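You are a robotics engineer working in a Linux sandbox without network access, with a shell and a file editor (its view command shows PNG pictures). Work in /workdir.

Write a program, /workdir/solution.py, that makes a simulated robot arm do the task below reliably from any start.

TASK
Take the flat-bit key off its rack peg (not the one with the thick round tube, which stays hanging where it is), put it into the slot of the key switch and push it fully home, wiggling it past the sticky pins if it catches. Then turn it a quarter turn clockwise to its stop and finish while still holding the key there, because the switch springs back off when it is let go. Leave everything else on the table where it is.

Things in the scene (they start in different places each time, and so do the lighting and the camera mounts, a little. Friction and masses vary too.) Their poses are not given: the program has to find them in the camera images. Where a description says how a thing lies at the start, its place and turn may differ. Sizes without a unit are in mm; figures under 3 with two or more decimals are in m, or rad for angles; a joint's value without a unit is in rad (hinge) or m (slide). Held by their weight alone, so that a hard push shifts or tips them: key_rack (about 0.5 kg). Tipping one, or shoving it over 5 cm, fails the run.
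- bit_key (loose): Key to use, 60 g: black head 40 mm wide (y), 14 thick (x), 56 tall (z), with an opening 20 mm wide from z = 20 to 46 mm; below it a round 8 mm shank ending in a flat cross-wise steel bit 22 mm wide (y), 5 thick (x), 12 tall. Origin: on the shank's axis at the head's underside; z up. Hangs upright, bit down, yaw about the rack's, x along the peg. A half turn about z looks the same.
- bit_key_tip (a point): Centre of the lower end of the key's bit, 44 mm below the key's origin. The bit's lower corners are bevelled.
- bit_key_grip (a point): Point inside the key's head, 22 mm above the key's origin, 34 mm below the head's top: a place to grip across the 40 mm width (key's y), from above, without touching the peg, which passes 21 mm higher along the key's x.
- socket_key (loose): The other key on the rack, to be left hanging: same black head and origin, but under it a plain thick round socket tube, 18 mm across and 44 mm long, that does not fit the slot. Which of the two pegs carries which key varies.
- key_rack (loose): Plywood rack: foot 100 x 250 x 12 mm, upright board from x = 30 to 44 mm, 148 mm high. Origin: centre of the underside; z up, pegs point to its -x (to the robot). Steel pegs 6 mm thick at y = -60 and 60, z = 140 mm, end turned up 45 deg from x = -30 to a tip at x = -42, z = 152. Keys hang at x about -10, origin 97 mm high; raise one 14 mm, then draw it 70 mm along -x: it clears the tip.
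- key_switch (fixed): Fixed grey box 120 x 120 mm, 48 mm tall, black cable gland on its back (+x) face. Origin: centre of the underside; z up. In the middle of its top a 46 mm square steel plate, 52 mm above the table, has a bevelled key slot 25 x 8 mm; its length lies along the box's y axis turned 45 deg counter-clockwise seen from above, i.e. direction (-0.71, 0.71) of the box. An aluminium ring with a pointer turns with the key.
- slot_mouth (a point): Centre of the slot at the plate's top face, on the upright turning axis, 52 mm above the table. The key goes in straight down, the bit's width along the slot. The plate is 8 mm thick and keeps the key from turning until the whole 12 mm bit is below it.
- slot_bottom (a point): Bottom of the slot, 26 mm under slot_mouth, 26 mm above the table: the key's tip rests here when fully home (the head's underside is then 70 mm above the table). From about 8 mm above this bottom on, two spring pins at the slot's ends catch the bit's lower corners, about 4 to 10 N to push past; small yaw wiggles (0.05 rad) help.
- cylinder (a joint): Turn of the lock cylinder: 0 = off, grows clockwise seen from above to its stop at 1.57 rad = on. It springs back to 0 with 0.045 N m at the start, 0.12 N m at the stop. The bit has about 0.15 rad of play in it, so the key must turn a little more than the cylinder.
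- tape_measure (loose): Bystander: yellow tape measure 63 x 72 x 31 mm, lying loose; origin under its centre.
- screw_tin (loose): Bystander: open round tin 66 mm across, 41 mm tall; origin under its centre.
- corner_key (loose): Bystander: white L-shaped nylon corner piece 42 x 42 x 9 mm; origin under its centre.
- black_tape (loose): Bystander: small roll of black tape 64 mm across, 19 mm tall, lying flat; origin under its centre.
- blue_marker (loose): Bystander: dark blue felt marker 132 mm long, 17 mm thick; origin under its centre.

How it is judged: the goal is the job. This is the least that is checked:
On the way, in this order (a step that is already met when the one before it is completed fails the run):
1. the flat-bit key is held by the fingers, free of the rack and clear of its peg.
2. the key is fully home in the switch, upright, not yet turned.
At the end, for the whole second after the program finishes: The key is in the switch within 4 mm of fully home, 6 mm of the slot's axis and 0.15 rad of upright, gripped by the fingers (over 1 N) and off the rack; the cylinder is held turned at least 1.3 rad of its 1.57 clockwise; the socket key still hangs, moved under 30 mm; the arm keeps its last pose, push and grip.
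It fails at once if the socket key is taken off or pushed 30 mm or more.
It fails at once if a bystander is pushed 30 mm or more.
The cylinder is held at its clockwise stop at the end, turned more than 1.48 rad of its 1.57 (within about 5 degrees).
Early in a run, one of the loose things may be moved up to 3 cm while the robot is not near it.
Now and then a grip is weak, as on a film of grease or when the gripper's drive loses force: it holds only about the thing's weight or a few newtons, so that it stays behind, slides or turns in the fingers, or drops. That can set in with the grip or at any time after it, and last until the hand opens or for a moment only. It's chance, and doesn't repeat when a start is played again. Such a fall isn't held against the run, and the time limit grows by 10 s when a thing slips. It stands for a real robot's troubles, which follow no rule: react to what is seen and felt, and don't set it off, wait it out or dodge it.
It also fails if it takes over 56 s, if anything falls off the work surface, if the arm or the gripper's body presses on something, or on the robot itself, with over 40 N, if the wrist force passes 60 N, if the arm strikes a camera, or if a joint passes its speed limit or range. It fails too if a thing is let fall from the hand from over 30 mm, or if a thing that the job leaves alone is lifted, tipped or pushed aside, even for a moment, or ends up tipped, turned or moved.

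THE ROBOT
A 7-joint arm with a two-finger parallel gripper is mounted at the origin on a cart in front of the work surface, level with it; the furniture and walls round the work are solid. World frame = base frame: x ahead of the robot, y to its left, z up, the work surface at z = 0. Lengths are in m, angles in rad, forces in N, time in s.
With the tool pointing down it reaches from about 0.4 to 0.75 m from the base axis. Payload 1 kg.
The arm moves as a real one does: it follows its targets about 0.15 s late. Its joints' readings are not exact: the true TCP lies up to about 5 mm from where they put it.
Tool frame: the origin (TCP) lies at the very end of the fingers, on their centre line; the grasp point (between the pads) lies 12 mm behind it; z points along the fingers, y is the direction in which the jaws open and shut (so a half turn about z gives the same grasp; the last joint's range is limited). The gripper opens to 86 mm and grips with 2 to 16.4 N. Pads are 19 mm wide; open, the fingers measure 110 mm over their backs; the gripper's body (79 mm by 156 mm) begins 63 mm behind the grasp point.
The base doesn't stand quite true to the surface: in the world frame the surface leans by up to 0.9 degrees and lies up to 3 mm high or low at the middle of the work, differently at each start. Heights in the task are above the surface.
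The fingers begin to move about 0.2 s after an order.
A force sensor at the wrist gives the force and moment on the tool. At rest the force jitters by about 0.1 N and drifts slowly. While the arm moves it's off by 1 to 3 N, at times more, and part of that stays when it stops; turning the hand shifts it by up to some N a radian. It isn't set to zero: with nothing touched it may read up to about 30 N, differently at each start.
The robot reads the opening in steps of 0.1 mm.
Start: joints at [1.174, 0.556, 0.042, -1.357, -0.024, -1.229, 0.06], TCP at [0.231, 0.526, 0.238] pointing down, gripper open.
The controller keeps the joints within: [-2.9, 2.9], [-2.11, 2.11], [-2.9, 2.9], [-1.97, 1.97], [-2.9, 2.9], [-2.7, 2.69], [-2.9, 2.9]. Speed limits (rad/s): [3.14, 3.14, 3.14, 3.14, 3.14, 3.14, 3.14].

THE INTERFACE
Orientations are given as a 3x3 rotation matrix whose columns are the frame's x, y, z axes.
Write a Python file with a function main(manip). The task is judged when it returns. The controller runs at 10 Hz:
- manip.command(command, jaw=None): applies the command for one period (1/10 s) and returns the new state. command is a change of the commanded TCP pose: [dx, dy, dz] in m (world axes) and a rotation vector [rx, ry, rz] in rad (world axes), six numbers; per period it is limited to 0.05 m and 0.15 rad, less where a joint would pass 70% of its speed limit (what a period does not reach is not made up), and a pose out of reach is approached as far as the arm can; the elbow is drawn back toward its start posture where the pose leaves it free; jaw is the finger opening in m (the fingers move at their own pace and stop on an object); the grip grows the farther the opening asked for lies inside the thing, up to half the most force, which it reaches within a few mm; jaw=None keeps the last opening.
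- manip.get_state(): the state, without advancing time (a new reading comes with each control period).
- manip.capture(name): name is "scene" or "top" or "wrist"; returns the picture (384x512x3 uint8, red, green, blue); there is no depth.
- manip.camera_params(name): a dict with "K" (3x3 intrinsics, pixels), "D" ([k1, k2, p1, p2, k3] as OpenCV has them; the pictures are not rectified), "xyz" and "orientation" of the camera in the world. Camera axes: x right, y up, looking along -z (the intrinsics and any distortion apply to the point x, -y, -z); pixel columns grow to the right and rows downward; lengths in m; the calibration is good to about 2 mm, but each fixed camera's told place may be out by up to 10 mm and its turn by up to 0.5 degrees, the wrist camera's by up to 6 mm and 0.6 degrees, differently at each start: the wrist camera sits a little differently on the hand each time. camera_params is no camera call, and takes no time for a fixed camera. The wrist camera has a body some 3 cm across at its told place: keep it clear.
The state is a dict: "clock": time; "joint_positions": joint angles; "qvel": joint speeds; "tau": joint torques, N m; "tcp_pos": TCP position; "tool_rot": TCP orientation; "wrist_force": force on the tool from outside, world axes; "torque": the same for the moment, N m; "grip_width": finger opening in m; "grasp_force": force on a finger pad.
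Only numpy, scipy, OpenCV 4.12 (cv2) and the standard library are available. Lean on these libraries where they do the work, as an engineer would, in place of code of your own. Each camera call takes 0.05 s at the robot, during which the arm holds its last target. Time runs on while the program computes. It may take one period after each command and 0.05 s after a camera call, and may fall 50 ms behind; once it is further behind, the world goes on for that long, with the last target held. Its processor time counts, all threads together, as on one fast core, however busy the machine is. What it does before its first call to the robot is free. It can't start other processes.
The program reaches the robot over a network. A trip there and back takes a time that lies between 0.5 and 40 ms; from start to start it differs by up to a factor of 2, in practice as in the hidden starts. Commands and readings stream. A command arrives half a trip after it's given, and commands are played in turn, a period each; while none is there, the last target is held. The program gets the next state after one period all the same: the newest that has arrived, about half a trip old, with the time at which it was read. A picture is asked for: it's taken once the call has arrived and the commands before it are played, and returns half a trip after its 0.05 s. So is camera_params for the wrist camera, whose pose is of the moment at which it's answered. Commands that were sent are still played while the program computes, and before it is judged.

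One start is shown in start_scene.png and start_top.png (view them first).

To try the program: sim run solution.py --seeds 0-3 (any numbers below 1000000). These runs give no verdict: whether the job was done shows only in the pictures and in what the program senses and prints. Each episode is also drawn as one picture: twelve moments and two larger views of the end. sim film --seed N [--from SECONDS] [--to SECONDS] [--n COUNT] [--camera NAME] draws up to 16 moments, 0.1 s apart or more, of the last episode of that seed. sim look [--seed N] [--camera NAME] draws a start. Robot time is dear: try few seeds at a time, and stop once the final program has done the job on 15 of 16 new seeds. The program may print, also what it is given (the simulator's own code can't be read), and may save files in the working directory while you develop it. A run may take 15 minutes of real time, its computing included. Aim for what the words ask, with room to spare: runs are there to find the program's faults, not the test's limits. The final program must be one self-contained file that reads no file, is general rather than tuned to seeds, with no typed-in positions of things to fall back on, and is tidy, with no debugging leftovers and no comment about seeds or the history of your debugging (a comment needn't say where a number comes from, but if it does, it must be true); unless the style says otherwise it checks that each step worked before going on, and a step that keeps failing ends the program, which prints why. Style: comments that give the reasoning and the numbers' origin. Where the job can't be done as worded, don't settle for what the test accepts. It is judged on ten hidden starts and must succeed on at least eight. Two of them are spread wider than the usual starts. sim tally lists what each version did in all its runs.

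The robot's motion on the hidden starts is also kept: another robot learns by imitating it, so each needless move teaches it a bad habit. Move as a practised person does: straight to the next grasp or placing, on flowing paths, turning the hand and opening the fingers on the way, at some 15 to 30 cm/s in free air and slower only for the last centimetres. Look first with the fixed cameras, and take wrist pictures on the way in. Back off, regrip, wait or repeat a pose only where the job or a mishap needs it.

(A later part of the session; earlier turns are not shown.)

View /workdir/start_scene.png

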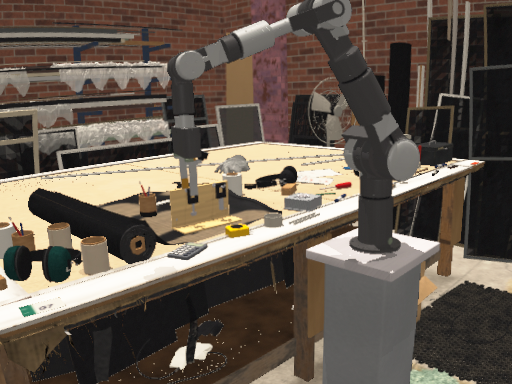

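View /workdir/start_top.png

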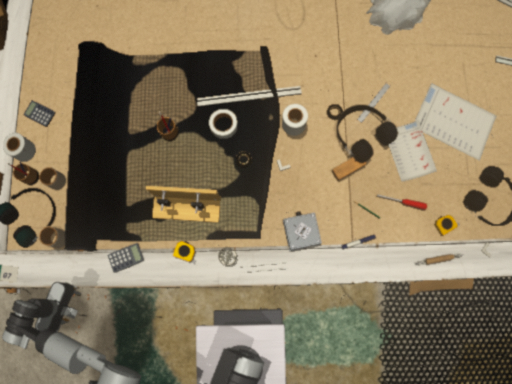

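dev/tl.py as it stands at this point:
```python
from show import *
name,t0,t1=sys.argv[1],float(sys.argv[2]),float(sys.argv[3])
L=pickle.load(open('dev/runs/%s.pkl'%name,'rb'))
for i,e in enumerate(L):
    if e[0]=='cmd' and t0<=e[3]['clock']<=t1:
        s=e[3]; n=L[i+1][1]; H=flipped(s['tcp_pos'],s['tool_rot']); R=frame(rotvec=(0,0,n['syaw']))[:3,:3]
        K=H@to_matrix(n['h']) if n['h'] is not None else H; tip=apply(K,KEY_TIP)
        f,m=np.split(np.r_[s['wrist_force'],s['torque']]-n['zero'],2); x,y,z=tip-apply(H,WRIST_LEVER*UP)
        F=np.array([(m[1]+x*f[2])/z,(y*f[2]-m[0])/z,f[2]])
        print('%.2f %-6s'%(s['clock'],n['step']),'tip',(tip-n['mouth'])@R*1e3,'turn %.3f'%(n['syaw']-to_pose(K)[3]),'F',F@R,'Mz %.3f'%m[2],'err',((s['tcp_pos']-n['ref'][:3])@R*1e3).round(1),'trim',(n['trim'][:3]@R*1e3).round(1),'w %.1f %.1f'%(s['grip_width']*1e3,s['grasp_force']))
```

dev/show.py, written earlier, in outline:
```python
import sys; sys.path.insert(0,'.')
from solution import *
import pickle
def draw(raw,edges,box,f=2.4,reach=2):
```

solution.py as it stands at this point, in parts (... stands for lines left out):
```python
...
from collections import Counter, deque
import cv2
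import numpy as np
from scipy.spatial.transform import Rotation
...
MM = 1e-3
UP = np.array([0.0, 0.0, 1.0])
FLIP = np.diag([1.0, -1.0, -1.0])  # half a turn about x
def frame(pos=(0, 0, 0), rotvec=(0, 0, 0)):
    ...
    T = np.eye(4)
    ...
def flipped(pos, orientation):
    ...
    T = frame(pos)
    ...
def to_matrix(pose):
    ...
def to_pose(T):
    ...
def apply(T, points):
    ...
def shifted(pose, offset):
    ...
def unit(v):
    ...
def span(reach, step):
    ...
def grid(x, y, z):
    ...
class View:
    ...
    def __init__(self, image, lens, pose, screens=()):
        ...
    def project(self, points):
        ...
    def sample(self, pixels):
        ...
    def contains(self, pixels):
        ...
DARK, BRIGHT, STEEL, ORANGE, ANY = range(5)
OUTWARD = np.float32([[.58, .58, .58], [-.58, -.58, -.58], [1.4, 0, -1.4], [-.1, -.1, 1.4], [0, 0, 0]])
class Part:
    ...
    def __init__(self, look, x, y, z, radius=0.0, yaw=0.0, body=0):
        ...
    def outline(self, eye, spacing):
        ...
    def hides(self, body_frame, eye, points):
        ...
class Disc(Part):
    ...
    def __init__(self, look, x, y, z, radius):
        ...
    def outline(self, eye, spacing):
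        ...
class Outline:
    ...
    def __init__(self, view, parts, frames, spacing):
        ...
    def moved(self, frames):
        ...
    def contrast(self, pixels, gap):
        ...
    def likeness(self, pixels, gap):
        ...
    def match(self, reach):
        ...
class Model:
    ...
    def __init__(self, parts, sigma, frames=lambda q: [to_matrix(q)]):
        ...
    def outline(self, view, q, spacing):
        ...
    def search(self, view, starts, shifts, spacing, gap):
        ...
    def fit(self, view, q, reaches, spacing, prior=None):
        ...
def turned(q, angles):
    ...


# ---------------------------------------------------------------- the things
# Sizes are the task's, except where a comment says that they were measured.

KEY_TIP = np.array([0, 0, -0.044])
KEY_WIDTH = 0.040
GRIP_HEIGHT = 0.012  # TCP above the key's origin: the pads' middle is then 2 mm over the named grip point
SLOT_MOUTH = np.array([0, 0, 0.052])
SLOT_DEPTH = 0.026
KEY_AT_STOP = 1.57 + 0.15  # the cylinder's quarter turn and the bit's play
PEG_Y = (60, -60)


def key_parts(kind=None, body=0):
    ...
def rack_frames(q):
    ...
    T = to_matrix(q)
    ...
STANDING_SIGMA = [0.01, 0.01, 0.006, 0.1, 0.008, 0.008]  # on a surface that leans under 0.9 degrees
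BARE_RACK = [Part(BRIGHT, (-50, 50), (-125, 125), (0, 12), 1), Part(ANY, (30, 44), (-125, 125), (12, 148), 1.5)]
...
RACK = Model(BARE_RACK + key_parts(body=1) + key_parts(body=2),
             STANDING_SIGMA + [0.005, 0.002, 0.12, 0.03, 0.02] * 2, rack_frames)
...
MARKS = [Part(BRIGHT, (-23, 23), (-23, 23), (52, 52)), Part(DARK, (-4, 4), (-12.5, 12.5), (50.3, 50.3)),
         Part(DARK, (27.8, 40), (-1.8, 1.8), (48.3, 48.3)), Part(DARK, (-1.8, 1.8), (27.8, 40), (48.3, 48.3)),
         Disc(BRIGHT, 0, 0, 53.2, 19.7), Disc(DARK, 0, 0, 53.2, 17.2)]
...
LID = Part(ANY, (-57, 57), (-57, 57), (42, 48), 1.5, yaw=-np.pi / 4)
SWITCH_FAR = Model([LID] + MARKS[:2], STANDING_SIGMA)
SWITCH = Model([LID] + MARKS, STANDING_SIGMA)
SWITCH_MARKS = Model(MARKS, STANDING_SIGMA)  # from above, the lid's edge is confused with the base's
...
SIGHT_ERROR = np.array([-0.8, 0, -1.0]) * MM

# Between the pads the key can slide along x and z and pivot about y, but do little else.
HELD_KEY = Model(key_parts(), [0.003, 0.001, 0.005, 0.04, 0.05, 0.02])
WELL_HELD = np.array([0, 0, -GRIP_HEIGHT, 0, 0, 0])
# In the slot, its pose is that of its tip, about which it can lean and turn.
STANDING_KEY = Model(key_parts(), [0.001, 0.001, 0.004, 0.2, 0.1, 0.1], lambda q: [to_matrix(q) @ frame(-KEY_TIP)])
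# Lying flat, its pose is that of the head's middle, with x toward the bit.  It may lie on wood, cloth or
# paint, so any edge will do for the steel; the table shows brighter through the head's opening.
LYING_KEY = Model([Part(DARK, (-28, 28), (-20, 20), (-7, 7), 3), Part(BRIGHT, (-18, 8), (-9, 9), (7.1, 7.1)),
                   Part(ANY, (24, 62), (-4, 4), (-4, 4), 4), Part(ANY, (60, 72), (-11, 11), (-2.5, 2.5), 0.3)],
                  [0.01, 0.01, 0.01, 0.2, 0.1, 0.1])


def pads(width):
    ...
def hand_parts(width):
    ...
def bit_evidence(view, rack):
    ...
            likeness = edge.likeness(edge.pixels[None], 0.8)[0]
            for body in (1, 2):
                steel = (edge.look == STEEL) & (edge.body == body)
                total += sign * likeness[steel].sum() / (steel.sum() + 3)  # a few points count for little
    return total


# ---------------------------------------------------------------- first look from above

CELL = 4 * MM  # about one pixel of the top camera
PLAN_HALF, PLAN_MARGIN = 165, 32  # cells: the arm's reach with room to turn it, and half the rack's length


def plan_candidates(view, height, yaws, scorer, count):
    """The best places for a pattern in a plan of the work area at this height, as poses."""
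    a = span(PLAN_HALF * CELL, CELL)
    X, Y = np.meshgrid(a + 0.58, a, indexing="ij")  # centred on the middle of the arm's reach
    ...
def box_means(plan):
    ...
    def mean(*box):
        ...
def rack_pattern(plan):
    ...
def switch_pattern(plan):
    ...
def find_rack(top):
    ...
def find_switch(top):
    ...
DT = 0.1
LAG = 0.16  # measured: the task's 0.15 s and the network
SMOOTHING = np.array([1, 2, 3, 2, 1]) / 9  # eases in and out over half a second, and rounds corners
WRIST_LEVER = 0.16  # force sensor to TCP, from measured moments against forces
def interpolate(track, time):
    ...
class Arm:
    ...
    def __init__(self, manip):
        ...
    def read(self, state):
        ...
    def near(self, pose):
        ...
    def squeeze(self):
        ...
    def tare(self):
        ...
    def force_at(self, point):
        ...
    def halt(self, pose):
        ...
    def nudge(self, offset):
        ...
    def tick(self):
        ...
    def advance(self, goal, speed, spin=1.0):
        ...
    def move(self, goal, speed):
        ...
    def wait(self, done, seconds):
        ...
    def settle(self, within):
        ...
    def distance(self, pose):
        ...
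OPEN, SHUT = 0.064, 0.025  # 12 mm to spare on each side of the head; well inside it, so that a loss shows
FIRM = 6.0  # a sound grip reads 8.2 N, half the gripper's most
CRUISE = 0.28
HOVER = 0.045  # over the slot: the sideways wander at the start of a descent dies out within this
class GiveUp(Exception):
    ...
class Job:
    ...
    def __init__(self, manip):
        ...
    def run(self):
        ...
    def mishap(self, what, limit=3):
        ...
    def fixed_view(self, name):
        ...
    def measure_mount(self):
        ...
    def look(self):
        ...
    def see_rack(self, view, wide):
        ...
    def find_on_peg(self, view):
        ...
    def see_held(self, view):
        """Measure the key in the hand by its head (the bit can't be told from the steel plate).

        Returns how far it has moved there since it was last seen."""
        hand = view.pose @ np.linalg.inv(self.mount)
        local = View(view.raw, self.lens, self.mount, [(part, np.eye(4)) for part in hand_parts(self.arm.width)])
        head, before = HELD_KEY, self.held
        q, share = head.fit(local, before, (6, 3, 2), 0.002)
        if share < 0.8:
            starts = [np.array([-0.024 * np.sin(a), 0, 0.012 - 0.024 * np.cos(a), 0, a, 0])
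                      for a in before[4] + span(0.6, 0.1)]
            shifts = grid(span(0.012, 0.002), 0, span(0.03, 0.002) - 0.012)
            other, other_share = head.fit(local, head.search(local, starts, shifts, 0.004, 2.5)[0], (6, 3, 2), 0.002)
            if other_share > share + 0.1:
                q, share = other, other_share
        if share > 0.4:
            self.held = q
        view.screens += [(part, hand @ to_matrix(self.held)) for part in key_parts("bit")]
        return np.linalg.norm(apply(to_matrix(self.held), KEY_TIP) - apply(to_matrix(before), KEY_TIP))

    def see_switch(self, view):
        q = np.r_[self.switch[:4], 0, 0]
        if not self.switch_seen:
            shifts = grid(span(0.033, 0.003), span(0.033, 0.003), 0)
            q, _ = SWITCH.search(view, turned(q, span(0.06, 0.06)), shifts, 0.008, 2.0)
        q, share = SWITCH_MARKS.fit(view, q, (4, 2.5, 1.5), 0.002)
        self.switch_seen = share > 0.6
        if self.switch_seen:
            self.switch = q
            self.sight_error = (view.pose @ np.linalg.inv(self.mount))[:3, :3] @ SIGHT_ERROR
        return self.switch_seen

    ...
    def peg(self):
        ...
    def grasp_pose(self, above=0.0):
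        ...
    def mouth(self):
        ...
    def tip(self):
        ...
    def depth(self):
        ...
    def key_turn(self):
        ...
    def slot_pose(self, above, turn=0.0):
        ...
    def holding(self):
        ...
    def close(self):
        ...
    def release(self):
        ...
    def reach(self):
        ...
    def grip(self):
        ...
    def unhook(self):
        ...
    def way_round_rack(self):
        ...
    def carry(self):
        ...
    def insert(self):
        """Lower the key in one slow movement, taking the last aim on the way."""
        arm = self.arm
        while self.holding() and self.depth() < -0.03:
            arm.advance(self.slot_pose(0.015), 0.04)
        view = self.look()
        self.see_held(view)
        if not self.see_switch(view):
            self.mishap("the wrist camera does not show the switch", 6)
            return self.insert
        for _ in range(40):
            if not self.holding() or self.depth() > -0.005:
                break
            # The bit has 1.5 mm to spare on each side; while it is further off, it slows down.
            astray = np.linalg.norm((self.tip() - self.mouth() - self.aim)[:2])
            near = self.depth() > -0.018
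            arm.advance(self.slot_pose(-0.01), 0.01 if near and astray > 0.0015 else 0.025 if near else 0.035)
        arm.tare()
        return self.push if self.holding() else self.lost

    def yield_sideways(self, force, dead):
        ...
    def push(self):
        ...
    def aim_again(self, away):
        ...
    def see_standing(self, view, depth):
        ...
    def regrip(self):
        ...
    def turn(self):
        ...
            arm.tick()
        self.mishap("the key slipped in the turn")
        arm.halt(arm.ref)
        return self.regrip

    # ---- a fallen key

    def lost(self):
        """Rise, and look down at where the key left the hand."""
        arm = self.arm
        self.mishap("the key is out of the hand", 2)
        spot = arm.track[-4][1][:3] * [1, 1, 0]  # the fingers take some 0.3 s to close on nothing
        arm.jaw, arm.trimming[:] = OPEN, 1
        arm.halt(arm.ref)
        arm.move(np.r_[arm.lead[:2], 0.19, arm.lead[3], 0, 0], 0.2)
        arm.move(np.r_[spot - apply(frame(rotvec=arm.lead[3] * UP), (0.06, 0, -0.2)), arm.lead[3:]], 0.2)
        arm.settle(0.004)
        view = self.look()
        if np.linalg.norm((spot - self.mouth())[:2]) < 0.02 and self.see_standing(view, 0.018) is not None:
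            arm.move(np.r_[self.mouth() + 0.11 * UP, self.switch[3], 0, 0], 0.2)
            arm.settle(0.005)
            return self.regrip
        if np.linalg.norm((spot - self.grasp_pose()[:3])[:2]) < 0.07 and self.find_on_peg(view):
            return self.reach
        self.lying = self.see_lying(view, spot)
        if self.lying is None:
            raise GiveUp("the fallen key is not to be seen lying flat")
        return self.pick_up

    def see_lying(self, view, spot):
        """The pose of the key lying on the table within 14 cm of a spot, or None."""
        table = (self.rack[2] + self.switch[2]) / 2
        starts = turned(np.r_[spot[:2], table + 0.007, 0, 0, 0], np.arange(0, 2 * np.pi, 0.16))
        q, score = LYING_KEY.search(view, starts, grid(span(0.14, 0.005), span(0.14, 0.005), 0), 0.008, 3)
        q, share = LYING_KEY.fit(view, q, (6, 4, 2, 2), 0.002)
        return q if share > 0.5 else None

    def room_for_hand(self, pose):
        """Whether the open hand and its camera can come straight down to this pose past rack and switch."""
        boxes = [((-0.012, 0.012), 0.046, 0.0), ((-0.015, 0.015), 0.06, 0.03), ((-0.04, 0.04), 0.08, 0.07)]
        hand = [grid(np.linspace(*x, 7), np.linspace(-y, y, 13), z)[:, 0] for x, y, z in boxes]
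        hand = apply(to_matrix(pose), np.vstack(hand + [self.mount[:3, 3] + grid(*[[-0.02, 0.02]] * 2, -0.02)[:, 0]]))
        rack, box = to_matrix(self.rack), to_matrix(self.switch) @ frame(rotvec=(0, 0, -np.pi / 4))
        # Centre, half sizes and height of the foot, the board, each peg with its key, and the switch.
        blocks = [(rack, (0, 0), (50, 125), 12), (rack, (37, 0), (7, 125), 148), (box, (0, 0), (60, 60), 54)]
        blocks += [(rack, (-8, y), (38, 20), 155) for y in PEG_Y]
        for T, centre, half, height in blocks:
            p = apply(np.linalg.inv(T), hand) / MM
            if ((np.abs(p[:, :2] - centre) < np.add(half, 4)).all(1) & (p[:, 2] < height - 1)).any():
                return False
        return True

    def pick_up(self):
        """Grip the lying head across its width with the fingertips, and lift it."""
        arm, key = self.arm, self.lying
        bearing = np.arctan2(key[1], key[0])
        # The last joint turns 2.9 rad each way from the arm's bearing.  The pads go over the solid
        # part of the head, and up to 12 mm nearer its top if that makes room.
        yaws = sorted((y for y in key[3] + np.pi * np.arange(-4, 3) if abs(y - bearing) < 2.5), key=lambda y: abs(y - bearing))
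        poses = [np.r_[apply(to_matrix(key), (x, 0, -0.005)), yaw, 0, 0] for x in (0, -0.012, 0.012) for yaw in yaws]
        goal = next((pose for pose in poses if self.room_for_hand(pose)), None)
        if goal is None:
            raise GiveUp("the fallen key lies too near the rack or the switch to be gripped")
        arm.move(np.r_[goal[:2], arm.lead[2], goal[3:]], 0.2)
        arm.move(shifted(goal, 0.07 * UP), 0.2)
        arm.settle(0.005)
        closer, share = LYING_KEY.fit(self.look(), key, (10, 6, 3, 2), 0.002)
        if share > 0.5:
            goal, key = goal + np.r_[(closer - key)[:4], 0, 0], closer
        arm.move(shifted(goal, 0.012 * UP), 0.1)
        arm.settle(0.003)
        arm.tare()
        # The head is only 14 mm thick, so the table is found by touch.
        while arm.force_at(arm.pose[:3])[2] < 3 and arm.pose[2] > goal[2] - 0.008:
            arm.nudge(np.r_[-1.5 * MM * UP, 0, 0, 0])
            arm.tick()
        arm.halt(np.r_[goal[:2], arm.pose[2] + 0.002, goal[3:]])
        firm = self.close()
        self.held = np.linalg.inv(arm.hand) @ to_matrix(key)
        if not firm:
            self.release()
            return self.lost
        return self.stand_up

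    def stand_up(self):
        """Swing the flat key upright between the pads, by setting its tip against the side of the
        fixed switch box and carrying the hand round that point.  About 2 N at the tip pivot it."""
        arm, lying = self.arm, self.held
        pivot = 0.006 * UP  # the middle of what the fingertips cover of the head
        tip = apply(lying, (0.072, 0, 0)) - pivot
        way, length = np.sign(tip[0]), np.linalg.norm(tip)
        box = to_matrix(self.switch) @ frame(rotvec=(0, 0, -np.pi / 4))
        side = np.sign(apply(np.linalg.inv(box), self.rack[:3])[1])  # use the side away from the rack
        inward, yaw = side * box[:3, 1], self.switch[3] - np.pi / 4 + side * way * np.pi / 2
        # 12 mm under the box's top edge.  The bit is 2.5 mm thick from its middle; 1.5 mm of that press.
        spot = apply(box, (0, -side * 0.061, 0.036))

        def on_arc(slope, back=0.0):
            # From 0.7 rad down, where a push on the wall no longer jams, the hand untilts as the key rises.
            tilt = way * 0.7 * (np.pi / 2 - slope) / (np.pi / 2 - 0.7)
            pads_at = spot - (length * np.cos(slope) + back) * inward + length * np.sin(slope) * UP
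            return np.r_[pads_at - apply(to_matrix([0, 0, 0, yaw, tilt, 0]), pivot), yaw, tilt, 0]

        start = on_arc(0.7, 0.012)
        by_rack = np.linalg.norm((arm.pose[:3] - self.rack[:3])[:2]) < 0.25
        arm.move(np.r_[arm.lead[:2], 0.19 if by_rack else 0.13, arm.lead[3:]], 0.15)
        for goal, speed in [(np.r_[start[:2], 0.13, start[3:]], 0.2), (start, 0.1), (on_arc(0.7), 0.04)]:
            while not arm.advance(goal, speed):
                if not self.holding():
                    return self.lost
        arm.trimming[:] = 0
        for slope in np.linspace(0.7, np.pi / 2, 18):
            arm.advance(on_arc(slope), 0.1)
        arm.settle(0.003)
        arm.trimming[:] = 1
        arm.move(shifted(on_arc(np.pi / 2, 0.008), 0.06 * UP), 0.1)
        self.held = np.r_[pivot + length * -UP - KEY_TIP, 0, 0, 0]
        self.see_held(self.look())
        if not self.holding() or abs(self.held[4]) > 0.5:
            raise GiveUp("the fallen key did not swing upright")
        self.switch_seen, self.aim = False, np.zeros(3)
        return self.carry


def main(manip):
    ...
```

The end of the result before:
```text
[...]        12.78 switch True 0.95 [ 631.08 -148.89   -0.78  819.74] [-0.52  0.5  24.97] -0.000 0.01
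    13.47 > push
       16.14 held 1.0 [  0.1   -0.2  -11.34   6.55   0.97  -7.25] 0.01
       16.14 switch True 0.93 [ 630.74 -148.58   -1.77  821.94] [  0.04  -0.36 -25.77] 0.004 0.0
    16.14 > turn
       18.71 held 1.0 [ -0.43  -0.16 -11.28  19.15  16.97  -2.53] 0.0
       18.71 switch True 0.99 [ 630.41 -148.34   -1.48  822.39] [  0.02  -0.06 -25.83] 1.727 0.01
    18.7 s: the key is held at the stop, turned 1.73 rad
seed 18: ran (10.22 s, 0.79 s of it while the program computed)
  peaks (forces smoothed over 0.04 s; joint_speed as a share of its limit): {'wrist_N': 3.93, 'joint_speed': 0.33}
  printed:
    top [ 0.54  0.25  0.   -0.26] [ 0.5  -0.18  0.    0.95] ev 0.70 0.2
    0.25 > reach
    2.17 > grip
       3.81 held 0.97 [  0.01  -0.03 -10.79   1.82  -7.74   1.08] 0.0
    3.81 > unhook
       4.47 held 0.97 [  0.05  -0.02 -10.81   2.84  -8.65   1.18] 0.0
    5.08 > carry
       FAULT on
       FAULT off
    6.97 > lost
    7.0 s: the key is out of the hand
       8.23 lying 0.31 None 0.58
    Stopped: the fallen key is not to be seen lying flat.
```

```bash
cd /workdir; python3 dev/show.py f4_18 3 9 full; cp dev/m.png dev/m2.png; python3 dev/show.py f1_15 4 7 full; python3 -c "
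import cv2,numpy as np; cv2.imwrite('dev/m.png',np.vstack([cv2.imread('dev/m2.png'),cv2.imread('dev/m.png')]))"; python3 dev/tl.py f1_15 9 11.2 | tail -5; python3 dev/tl.py f3_17 13.4 16.2; ls -t pics | head -3
```

View /workdir/dev/m.png

```text
10.67 push   tip [  0.4   -0.66 -23.47] turn -0.000 F [0.74 0.07 3.49] Mz 0.001 err [-0.  -0.9  2.5] trim [-4.  -0.6 -2.8] w 40.0 8.0
10.77 push   tip [  0.42  -0.65 -24.65] turn 0.000 F [ 0.67 -0.06  4.45] Mz -0.013 err [-0.1 -0.9  2.8] trim [-4.  -0.6 -2.8] w 40.0 8.0
10.87 push   tip [  0.41  -0.66 -25.77] turn -0.000 F [0.7  0.44 6.74] Mz 0.008 err [-0.1 -0.9  2.9] trim [-4.  -0.6 -2.8] w 40.0 8.1
10.97 push   tip [  0.5   -0.72 -25.8 ] turn -0.000 F [ 0.26  1.79 12.18] Mz 0.009 err [-0.1 -1.   3.8] trim [-4.  -0.6 -2.8] w 40.0 8.2
11.07 push   tip [  0.5   -0.75 -25.83] turn -0.000 F [ 0.1   2.55 14.78] Mz 0.022 err [-0.1 -1.   2. ] trim [-4.  -0.6 -2.8] w 40.0 8.2
13.47 insert tip [-0.98  1.2   3.95] turn 0.001 F [-0.65  0.54 -0.55] Mz 0.028 err [-0.3  0.5  2.2] trim [-1.   1.2 -6. ] w 40.0 8.2
13.57 push   tip [-0.79  0.91  2.51] turn 0.001 F [-0.02  0.02  0.16] Mz 0.001 err [-0.2  0.2  2.7] trim [-0.9  1.1 -6. ] w 40.0 8.2
13.68 push   tip [-0.65  0.63  0.96] turn 0.001 F [0.01 0.04 0.25] Mz 0.003 err [-0.  -0.   3.2] trim [-0.9  1.1 -6. ] w 40.0 8.2
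13.78 push   tip [-0.67  0.72 -1.12] turn 0.001 F [ 0.01  0.05 -0.38] Mz -0.002 err [-0.1  0.   3.1] trim [-0.9  1.1 -6. ] w 40.0 8.2
13.88 push   tip [-0.67  0.77 -3.14] turn 0.001 F [ 0.04  0.03 -0.13] Mz -0.005 err [-0.   0.1  3.1] trim [-0.9  1.1 -6. ] w 40.0 8.2
13.97 push   tip [-0.65  0.78 -5.09] turn 0.001 F [ 0.02 -0.07 -0.31] Mz -0.007 err [-0.   0.1  1.9] trim [-0.9  1.  -6. ] w 40.0 8.2
14.07 push   tip [-0.72  0.89 -6.54] turn 0.001 F [ 0.    0.02 -0.3 ] Mz 0.009 err [-0.1  0.2  1.3] trim [-0.9  1.  -6. ] w 40.0 8.2
14.18 push   tip [-0.62  0.64 -7.25] turn 0.001 F [0.02 0.01 0.07] Mz 0.007 err [-0.  -0.   1.4] trim [-0.8  1.  -6. ] w 40.0 8.2
14.28 push   tip [-0.61  0.61 -8.06] turn 0.001 F [-0.01 -0.02  0.21] Mz -0.001 err [ 0.  -0.1  1.4] trim [-0.9  1.  -6. ] w 40.0 8.2
14.38 push   tip [-0.6   0.63 -8.87] turn 0.001 F [-0.01 -0.    0.18] Mz -0.001 err [ 0.  -0.   1.4] trim [-0.9  1.  -6. ] w 40.0 8.2
14.47 push   tip [-0.62  0.68 -9.7 ] turn 0.001 F [-0.01 -0.    0.2 ] Mz 0.006 err [-0.  -0.   1.3] trim [-0.9  1.  -6. ] w 40.0 8.2
14.57 push   tip [ -0.6    0.71 -10.51] turn 0.001 F [ 0.01  0.08 -0.08] Mz -0.002 err [0.  0.  1.3] trim [-0.9  1.  -6. ] w 40.0 8.2
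14.68 push   tip [ -0.54   0.49 -10.86] turn 0.001 F [-0.08  0.34  1.87] Mz -0.001 err [ 0.1 -0.2  3. ] trim [-0.9  1.  -6. ] w 40.0 8.2
14.78 push   tip [ -0.39   0.23 -11.34] turn 0.001 F [-0.29  1.24  5.02] Mz 0.004 err [ 0.2 -0.4  4.1] trim [-0.9  1.1 -6. ] w 40.0 8.2
14.88 push   tip [ -0.22   1.05 -15.04] turn 0.001 F [ 0.88 -0.03 -0.37] Mz -0.007 err [0.4 0.1 0.8] trim [-1.   1.3 -6. ] w 40.0 8.2
14.97 push   tip [ -0.03   1.71 -16.21] turn 0.000 F [ 0.38 -0.01 -0.05] Mz 0.010 err [0.5 0.7 1.7] trim [-1.   1.3 -6. ] w 40.0 8.2
15.07 push   tip [ -0.14   0.98 -16.98] turn 0.000 F [ 0.73 -0.    0.4 ] Mz 0.017 err [0.4 0.1 2.8] trim [-1.   1.3 -6. ] w 40.0 8.2
15.18 push   tip [ -0.08   0.61 -18.55] turn -0.000 F [ 0.61 -0.54  1.17] Mz 0.025 err [ 0.4 -0.2  3.2] trim [-1.   1.3 -6. ] w 40.0 8.2
15.28 push   tip [ -0.16   0.35 -19.28] turn 0.001 F [0.94 0.7  4.47] Mz -0.000 err [ 0.2 -0.4  4.2] trim [-1.   1.3 -6. ] w 40.0 8.2
15.38 push   tip [ -0.07  -0.09 -20.19] turn 0.001 F [0.77 1.09 6.81] Mz 0.014 err [ 0.1 -0.9  4.6] trim [-1.   1.3 -6. ] w 40.0 8.2
15.47 push   tip [ -0.09  -0.3  -21.63] turn 0.001 F [0.85 0.81 6.73] Mz 0.003 err [-0.1 -1.3  4.1] trim [-1.   1.3 -6. ] w 40.0 8.2
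15.57 push   tip [ -0.01   0.07 -23.52] turn 0.001 F [0.59 0.13 4.24] Mz 0.006 err [-0.1 -1.1  3.1] trim [-1.   1.3 -6. ] w 40.0 8.2
15.68 push   tip [  0.     0.16 -24.98] turn 0.001 F [ 0.66 -0.18  4.28] Mz -0.005 err [-0.2 -1.   3. ] trim [-1.   1.3 -6. ] w 40.0 8.2
15.78 push   tip [ -0.     0.15 -26.02] turn 0.001 F [ 0.69 -0.19  5.88] Mz -0.004 err [-0.2 -1.   3.2] trim [-1.   1.3 -6. ] w 40.0 8.2
15.88 push   tip [  0.05   0.11 -26.73] turn 0.001 F [0.52 0.64 8.02] Mz 0.002 err [-0.2 -1.   3.6] trim [-1.   1.3 -6. ] w 40.0 8.2
15.97 push   tip [  0.08   0.09 -26.78] turn 0.001 F [ 0.34  1.69 11.14] Mz -0.006 err [-0.3 -1.1  4.3] trim [-1.   1.3 -6. ] w 40.0 8.2
16.07 push   tip [  0.09  -0.08 -26.84] turn 0.001 F [ 0.14  1.98 12.08] Mz 0.003 err [-0.3 -1.2  1.9] trim [-1.   1.3 -6. ] w 40.0 8.2
film_38_18.png
film_37_17.png
film_36_16.png
```

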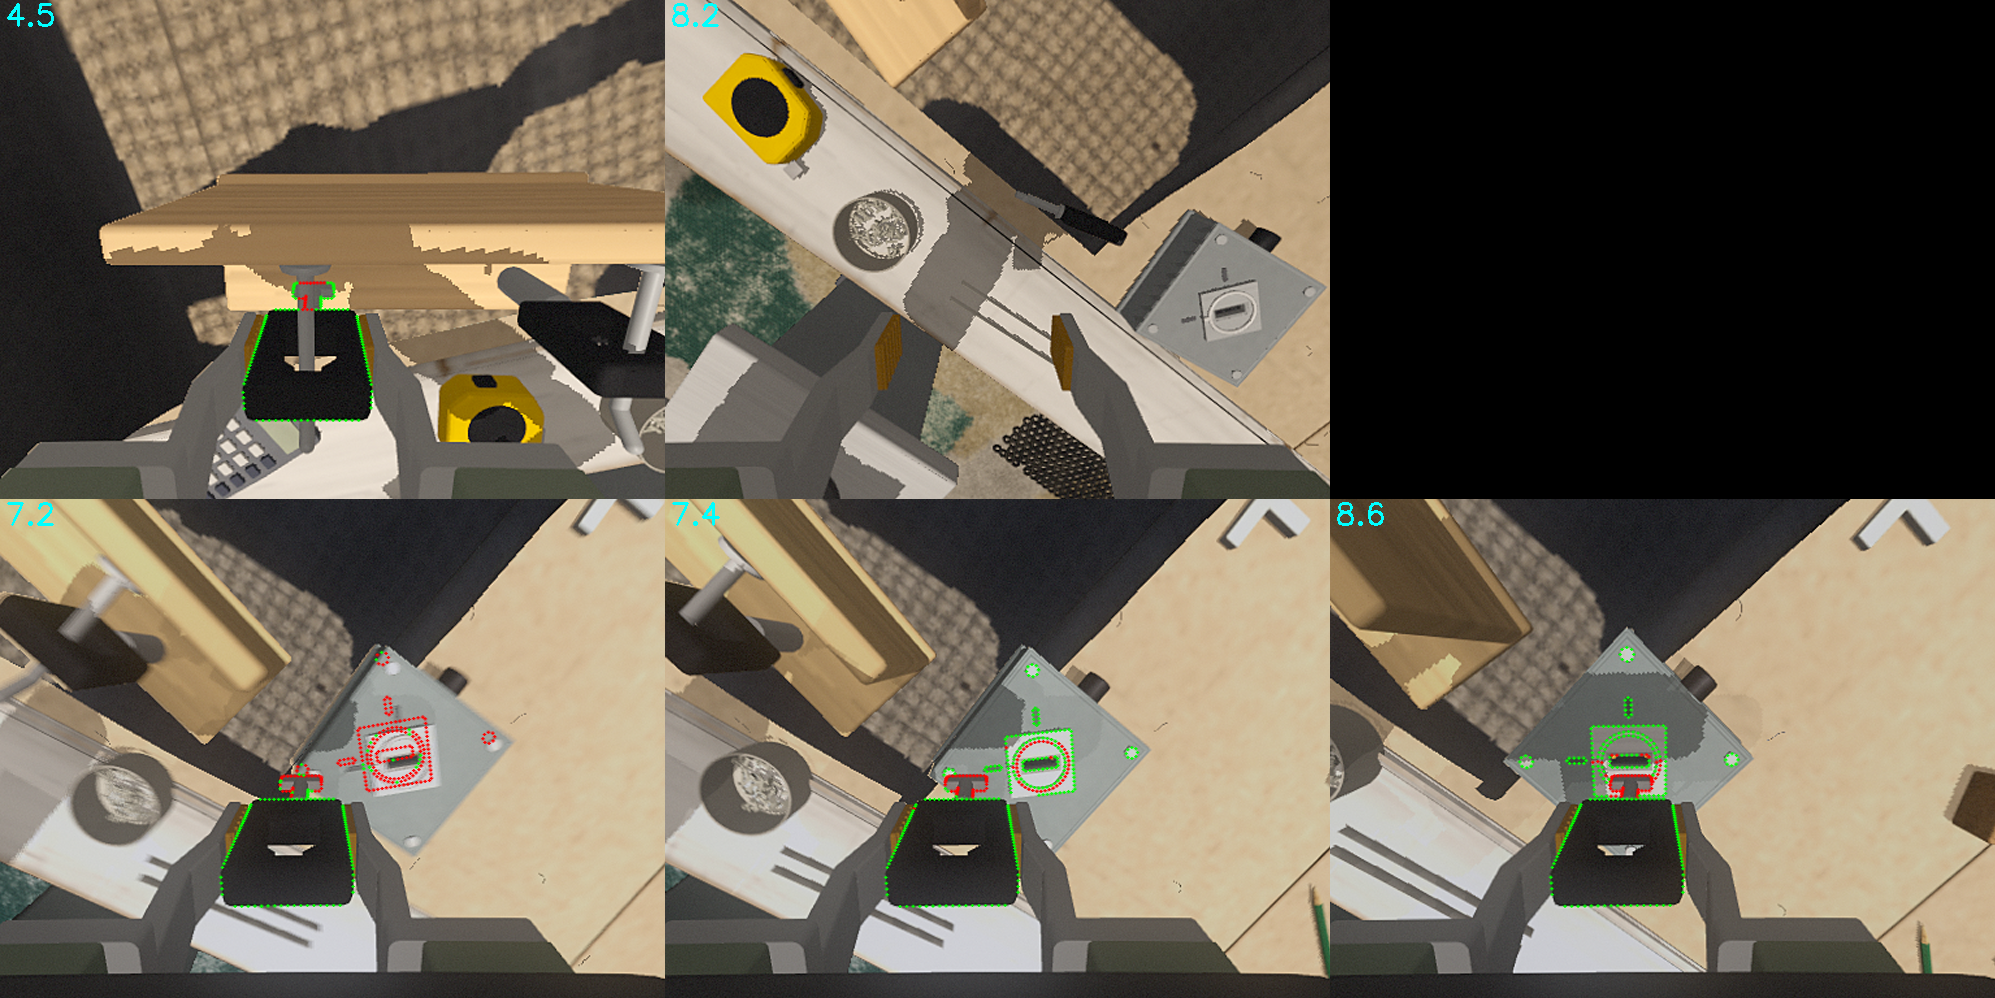

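```bash
cd /workdir; python3 - <<'E'
s=open('solution.py').read()
def rep(a,b):
    global s
    assert s.count(a)==1,(a,s.count(a)); s=s.replace(a,b)
def between(a,b,new):
    global s
    i=s.index(a); j=s.index(b,i); s=s[:i]+new+s[j:]
rep("GRIP_HEIGHT = 0.012  # TCP above the key's origin: the pads' middle is then 2 mm over the named grip point",
"""# TCP above the key's origin.  This is 4 mm over the named grip point, so that with the key home the
# gripper's body is 11 mm over the board of a rack that stands close by.
GRIP_HEIGHT = 0.014""")
rep("-0.024 * np.sin(a), 0, 0.012 - 0.024 * np.cos(a)","-0.026 * np.sin(a), 0, 0.012 - 0.026 * np.cos(a)")
rep("self.switch_seen = share > 0.6","self.switch_seen = share > 0.5")
rep("""            arm.advance(self.slot_pose(-0.01), 0.01 if near and astray > 0.0015 else 0.025 if near else 0.035)
""","""            speed = 0.01 if near and astray > 0.0015 else 0.025 if near else 0.035
            goal = self.slot_pose(0)
            arm.advance(np.r_[goal[:2], arm.lead[2] - speed * DT, goal[3:]], 0.06)
""")
between("# Lying flat, its pose","\n\ndef pads",'''# Fallen, its pose is that of the head's middle, with x toward the bit.  It may lie on wood, cloth or
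# paint, so any edge will do for the steel.  Flat, the table shows brighter through its opening.
FALLEN_SIGMA = [0.01, 0.01, 0.008, 0.2, 0.05, 0.05]
FLAT_KEY = Model([Part(DARK, (-28, 28), (-20, 20), (-7, 7), 3), Part(BRIGHT, (-18, 8), (-9, 9), (7.1, 7.1)),
                  Part(ANY, (24, 62), (-4, 4), (-4, 4), 4), Part(ANY, (60, 72), (-11, 11), (-2.5, 2.5), 0.3)], FALLEN_SIGMA)
KEY_ON_EDGE = Model([Part(DARK, (-28, 28), (-7, 7), (-20, 20), 3),
                     Part(ANY, (24, 62), (-4, 4), (-4, 4), 4), Part(ANY, (60, 72), (-2.5, 2.5), (-11, 11), 0.3)], FALLEN_SIGMA)
''')
open('solution.py','w').write(s)
E
cat > dev/t7.py <<'E'
from show import *
import time
def test(name,k=-1):
    s=shots(name)[k]; v=s['v']; spot=apply(s['hand'],(0.06,0,0)); E=[]
    for M,h in ((FLAT_KEY,.007),(KEY_ON_EDGE,.02)):
        t=time.process_time()
        R=[M.search(v,[q],grid(span(0.14, 0.005), span(0.14, 0.005), 0),.008,2.5) for q in turned(np.r_[spot[:2],h-.002,0,0,0],np.arange(0,2*np.pi,.16))]
        R.sort(key=lambda r:-r[1]); F=[]
        for q,sc in R[:8]:
            q,f=M.fit(v,q,(6,4,2,2),.002); e=M.outline(v,q,.002); F.append((round(f,2),round(float(e.likeness(e.pixels[None],1.5).mean()),2),round(float(sc),2),q[:4]*1e3,e))
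        F.sort(key=lambda r:-r[0]*r[1])
        for f in F[:4]: print(name,h,*f[:4])
        E.append(F[0][4])
    return draw(s['raw'],E,(0,0,512,384),2)
if __name__=='__main__': cv2.imwrite('dev/m.png',np.vstack([test(n) for n in sys.argv[1:]]))
E
python3 dev/t7.py f4_18
```

View /workdir/dev/m.png

```text
f4_18 0.007 0.45 0.44 0.52 [ 488.2   -47.56  -13.1  3181.3 ]
f4_18 0.007 0.47 0.4 0.51 [ 487.33  -75.45   -3.06 6241.31]
f4_18 0.007 0.45 0.35 0.52 [554.85  50.28  -2.79 -36.9 ]
f4_18 0.007 0.4 0.39 0.53 [ 499.71  -15.88    1.32 4435.46]
Traceback (most recent call last):
  File "/workdir/dev/t7.py", line 15, in <module>
    if __name__=='__main__': cv2.imwrite('dev/m.png',np.vstack([test(n) for n in sys.argv[1:]]))
                                                                ~~~~^^^
  File "/workdir/dev/t7.py", line 10, in test
    q,f=M.fit(v,q,(6,4,2,2),.002); e=M.outline(v,q,.002); F.append((round(f,2),round(float(e.likeness(e.pixels[None],1.5).mean()),2),round(float(sc),2),q[:4]*1e3,e))
                                                                                           ~~~~~~~~~~^^^^^^^^^^^^^^^^^^^^
  File "/workdir/solution.py", line 196, in likeness
    size, level = self.contrast(pixels, gap)
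                  ~~~~~~~~~~~~~^^^^^^^^^^^^^
  File "/workdir/solution.py", line 188, in contrast
    inner, outer = (self.view.sample(pixels + side * gap * self.normal) for side in (-1, 1))
    ^^^^^^^^^^^^
  File "/workdir/solution.py", line 188, in <genexpr>
    inner, outer = (self.view.sample(pixels + side * gap * self.normal) for side in (-1, 1))
                    ~~~~~~~~~~~~~~~~^^^^^^^^^^^^^^^^^^^^^^^^^^^^^^^^^^^
  File "/workdir/solution.py", line 92, in sample
    return cv2.remap(self.image, pixels.astype(np.float32), None, cv2.INTER_LINEAR,
           ~~~~~~~~~^^^^^^^^^^^^^^^^^^^^^^^^^^^^^^^^^^^^^^^^^^^^^^^^^^^^^^^^^^^^^^^
cv2.error: OpenCV(4.12.0) /io/opencv/modules/imgproc/src/imgwarp.cpp:1703: error: (-215:Assertion failed) !_map1.empty() in function 'remap'
```

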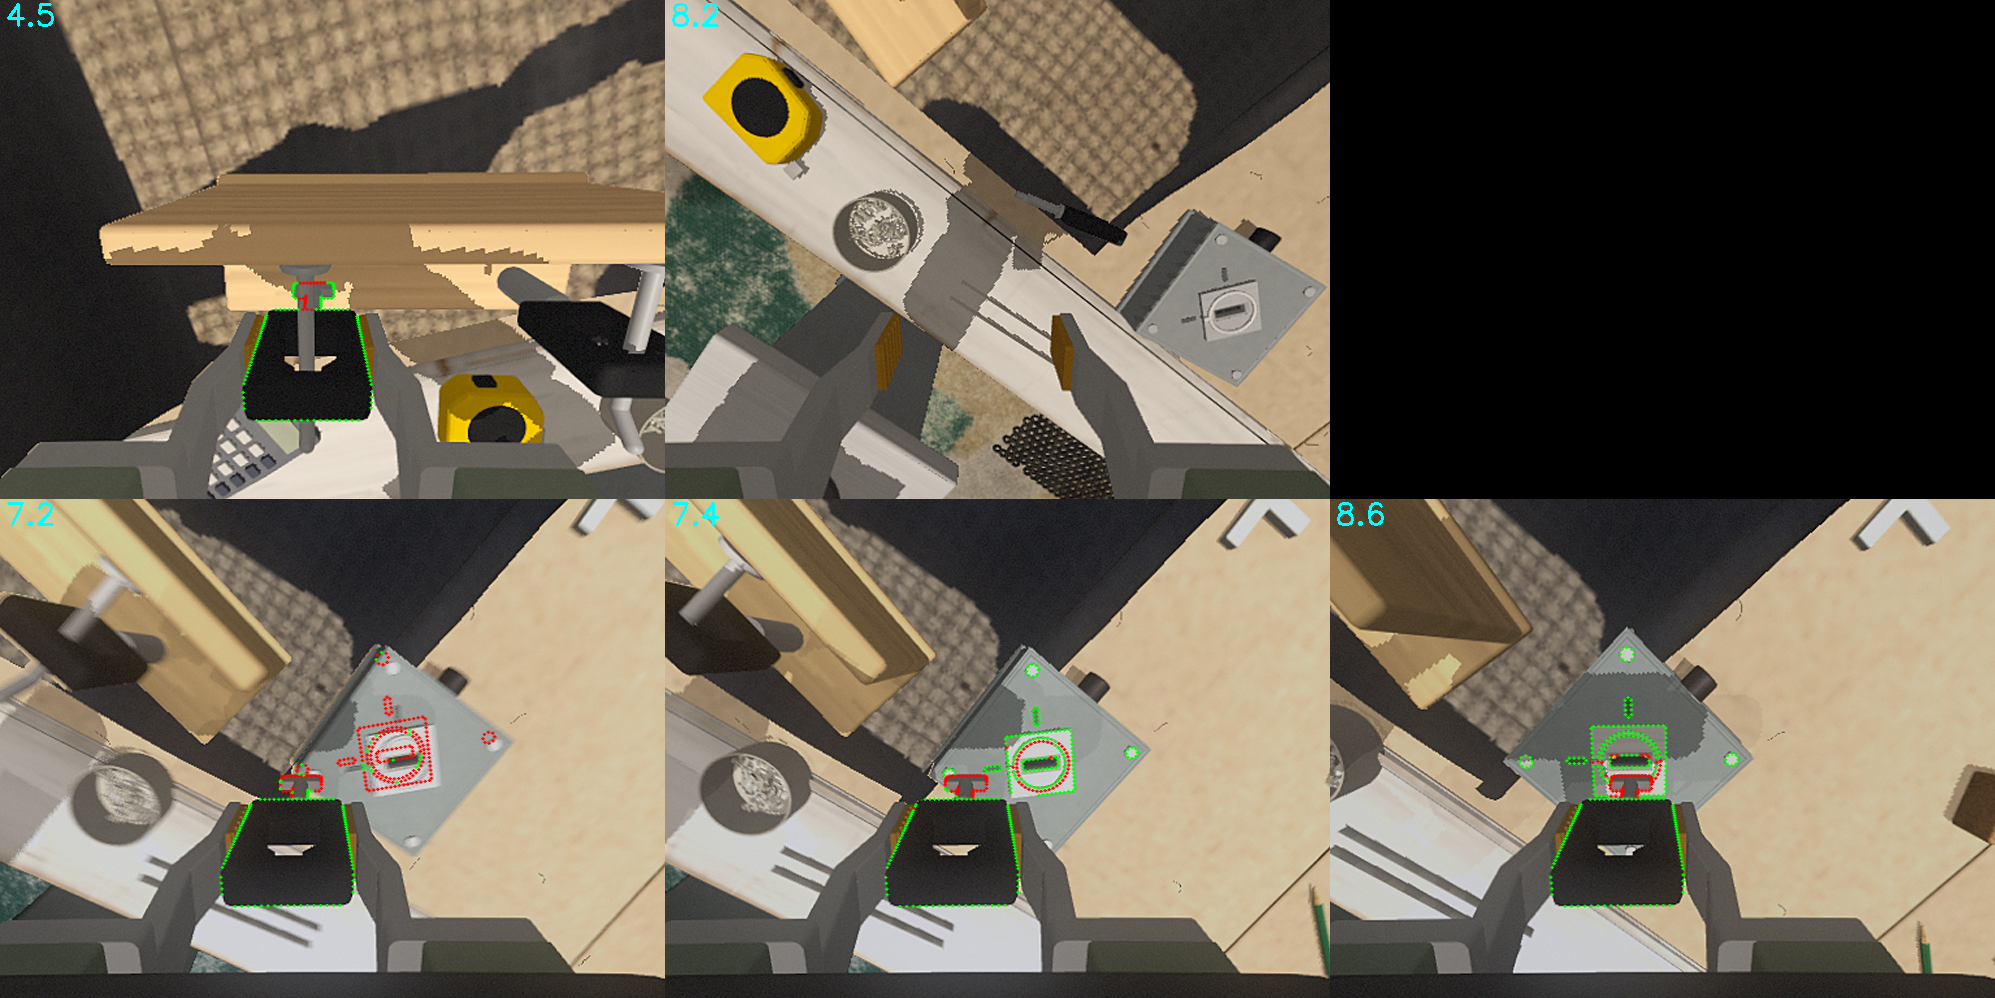

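```bash
cd /workdir; python3 - <<'E'
s=open('solution.py').read()
def rep(a,b):
    global s
    assert s.count(a)==1,(a,s.count(a)); s=s.replace(a,b)
def between(a,b,new):
    global s
    i=s.index(a); j=s.index(b,i); s=s[:i]+new+s[j:]
between("# Fallen, its pose","\n\ndef pads",'''# Fallen, its pose is that of the middle of the head's solid part, with x toward the bit.  It may lie on
# wood, cloth or paint, so any edge will do for the steel.  Flat, the table shows through its opening.
FALLEN_SIGMA = [0.01, 0.01, 0.006, 0.2, 0.05, 0.05]
FALLEN_TIP = np.array([0.054, 0, 0])
SHANK = Part(ANY, (6, 44), (-4, 4), (-4, 4), 4)
FLAT_KEY = Model([Part(DARK, (-46, 10), (-20, 20), (-7, 7), 3), Part(BRIGHT, (-35, -11), (-9, 9), (7.1, 7.1)),
                  SHANK, Part(ANY, (42, 54), (-11, 11), (-2.5, 2.5), 0.3)], FALLEN_SIGMA)
KEY_ON_EDGE = Model([Part(DARK, (-46, 10), (-7, 7), (-20, 20), 3),
                     SHANK, Part(ANY, (42, 54), (-2.5, 2.5), (-11, 11), 0.3)], FALLEN_SIGMA)
''')
rep('''

# ---------------------------------------------------------------- first look''','''

def find_fallen(view, spot):
    """The key lying within 14 cm of a spot on the table: the share that fits, its model and its pose."""
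    found = [(0.0, None, None)]
    for model, height in ((FLAT_KEY, 0.007), (KEY_ON_EDGE, 0.02)):
        guesses = []
        # The silhouette changes across the picture, so it is searched in tiles, and only where it is black.
        for tile in grid(span(0.105, 0.105), span(0.105, 0.105), height) + spot:
            shifts = grid(span(0.052, 0.004), span(0.052, 0.004), 0)
            pixels = view.project(tile + shifts)
            shifts = shifts[(view.contains(pixels) & (view.sample(pixels).max(-1) < 60))[:, 0]]
            if len(shifts):
                guesses += [model.search(view, [q], shifts, 0.008, 2.5)
                            for q in turned(np.r_[tile[0], 0, 0, 0], np.arange(0, 2 * np.pi, 0.17))]
        for q, _ in sorted(guesses, key=lambda guess: -guess[1])[:20]:
            q, share = model.fit(view, q, (6, 4, 2, 1.5), 0.002)
            if len(model.outline(view, q, 0.002).world) > 90:  # most of it must be in sight
                found.append((share, model, q))
    return max(found, key=lambda entry: entry[0])


# ---------------------------------------------------------------- first look''')
between("        self.lying = self.see_lying","    def room_for_hand",'''        return self.seek(view, spot)

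    def seek(self, view, spot):
        share, model, self.fallen = find_fallen(view, np.r_[spot[:2], (self.rack[2] + self.switch[2]) / 2])
        if share < 0.6:
            raise GiveUp("the fallen key is not to be seen lying on the table")
        return self.pick_up if model is FLAT_KEY else self.tip_over

''')
between("    def pick_up(self)","        arm.move(shifted(goal, 0.012",'''    def over_fallen(self, points):
        """Bring the hand, in line with the fallen key, 70 mm over the first of these points of it that
        has room.  Returns the pose at that point."""
        arm, key = self.arm, self.fallen
        bearing = np.arctan2(key[1], key[0])  # the last joint turns 2.9 rad each way from this
        yaws = [yaw for yaw in key[3] + np.pi * np.arange(-4, 3) if abs(yaw - bearing) < 2.5]
        yaws.sort(key=lambda yaw: abs(yaw - arm.pose[3]))
        poses = [np.r_[apply(frame(key[:3], key[3] * UP), point), yaw, 0, 0] for point in points for yaw in yaws]
        goal = next((pose for pose in poses if self.room_for_hand(pose)), None)
        if goal is None:
            raise GiveUp("the fallen key lies too near the rack or the switch to be gripped")
        arm.move(np.r_[goal[:2], arm.lead[2], goal[3:]], 0.2)
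        arm.move(shifted(goal, 0.07 * UP), 0.2)
        return goal

    def tip_over(self):
        """The key stands on its head's edge: push that over with the inside of one open finger."""
        arm, key = self.arm, self.fallen
        self.mishap("the key lies on its edge", 2)
        # It falls away from the rack.  The finger starts 8 mm off the head, 8 mm under its top.
        side = np.sign((key - self.rack[:6])[:3] @ to_matrix(key)[:3, 1])
        away = side * frame(rotvec=key[3] * UP)[:3, 1]
        start = self.over_fallen([(x, side * (OPEN / 2 - 0.015), 0.012) for x in (-0.015, -0.035, 0)])
        arm.move(start, 0.1)
        arm.settle(0.003)
        arm.move(shifted(start, 0.03 * away + 0.003 * UP), 0.06)
        arm.move(np.r_[arm.lead[:2], 0.19, arm.lead[3:]], 0.2)
        return self.seek(self.look_down(key[:3] + 0.03 * away), key[:3] + 0.03 * away)

    def pick_up(self):
        """Grip the flat head across its width with the fingertips."""
        arm, key = self.arm, self.fallen
        goal = self.over_fallen([(x, 0, -0.005) for x in (-0.016, -0.028, -0.004)])
        arm.settle(0.005)
        closer, share = FLAT_KEY.fit(self.look(), key, (10, 6, 3, 2), 0.002)
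        if share > 0.5:
            goal, key = goal + np.r_[(closer - key)[:4], 0, 0], closer
''')
rep("""        arm.move(np.r_[spot - apply(frame(rotvec=arm.lead[3] * UP), (0.06, 0, -0.2)), arm.lead[3:]], 0.2)
        arm.settle(0.004)
        view = self.look()
""","""        view = self.look_down(spot)
""")
rep('''    def lost(self):''','''    def look_down(self, spot):
        """A picture from straight over a spot, with the fingers clear of the rack."""
        arm = self.arm
        arm.move(np.r_[(spot - apply(frame(rotvec=arm.lead[3] * UP), (0.06, 0, 0)))[:2], 0.2, arm.lead[3:]], 0.2)
        arm.settle(0.004)
        return self.look()

    def lost(self):''')
rep("apply(lying, (0.072, 0, 0))","apply(lying, FALLEN_TIP)")
open('solution.py','w').write(s)
E
sed -i "s/^_wrap('see_lying'.*/_wrap('tip_over',step=True); _wrap('seek',lambda s,r,t:print('   %.2f seek'%s.arm.clock,r.__name__,s.fallen*1e3,t))/" dev/rec.py
cat > dev/t7.py <<'E'
from show import *
import time
def test(name):
    name,_,k=name.partition(':'); s=shots(name)[int(k or -1)]; v=s['v']; spot=apply(s['hand'],(0.06,0,0))*[1,1,0]-.002*UP
    t=time.process_time(); f,M,q=find_fallen(v,spot); print(name,f,M is FLAT_KEY,q*1e3,time.process_time()-t)
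    return draw(s['raw'],[M.outline(v,q,.002)],(0,0,512,384),2)
if __name__=='__main__':
    ims=[test(n) for n in sys.argv[1:]]
    if len(ims)%2: ims.append(ims[0]*0)
    cv2.imwrite('dev/m.png',np.vstack([np.hstack(ims[i:i+2]) for i in range(0,len(ims),2)]))
E
python3 dev/t7.py f4_18
```

View /workdir/dev/m.png

```text
f4_18 0.86 False [ 473.87  -44.25   16.88 1851.22  -20.65    8.6 ] 0.681731167
```

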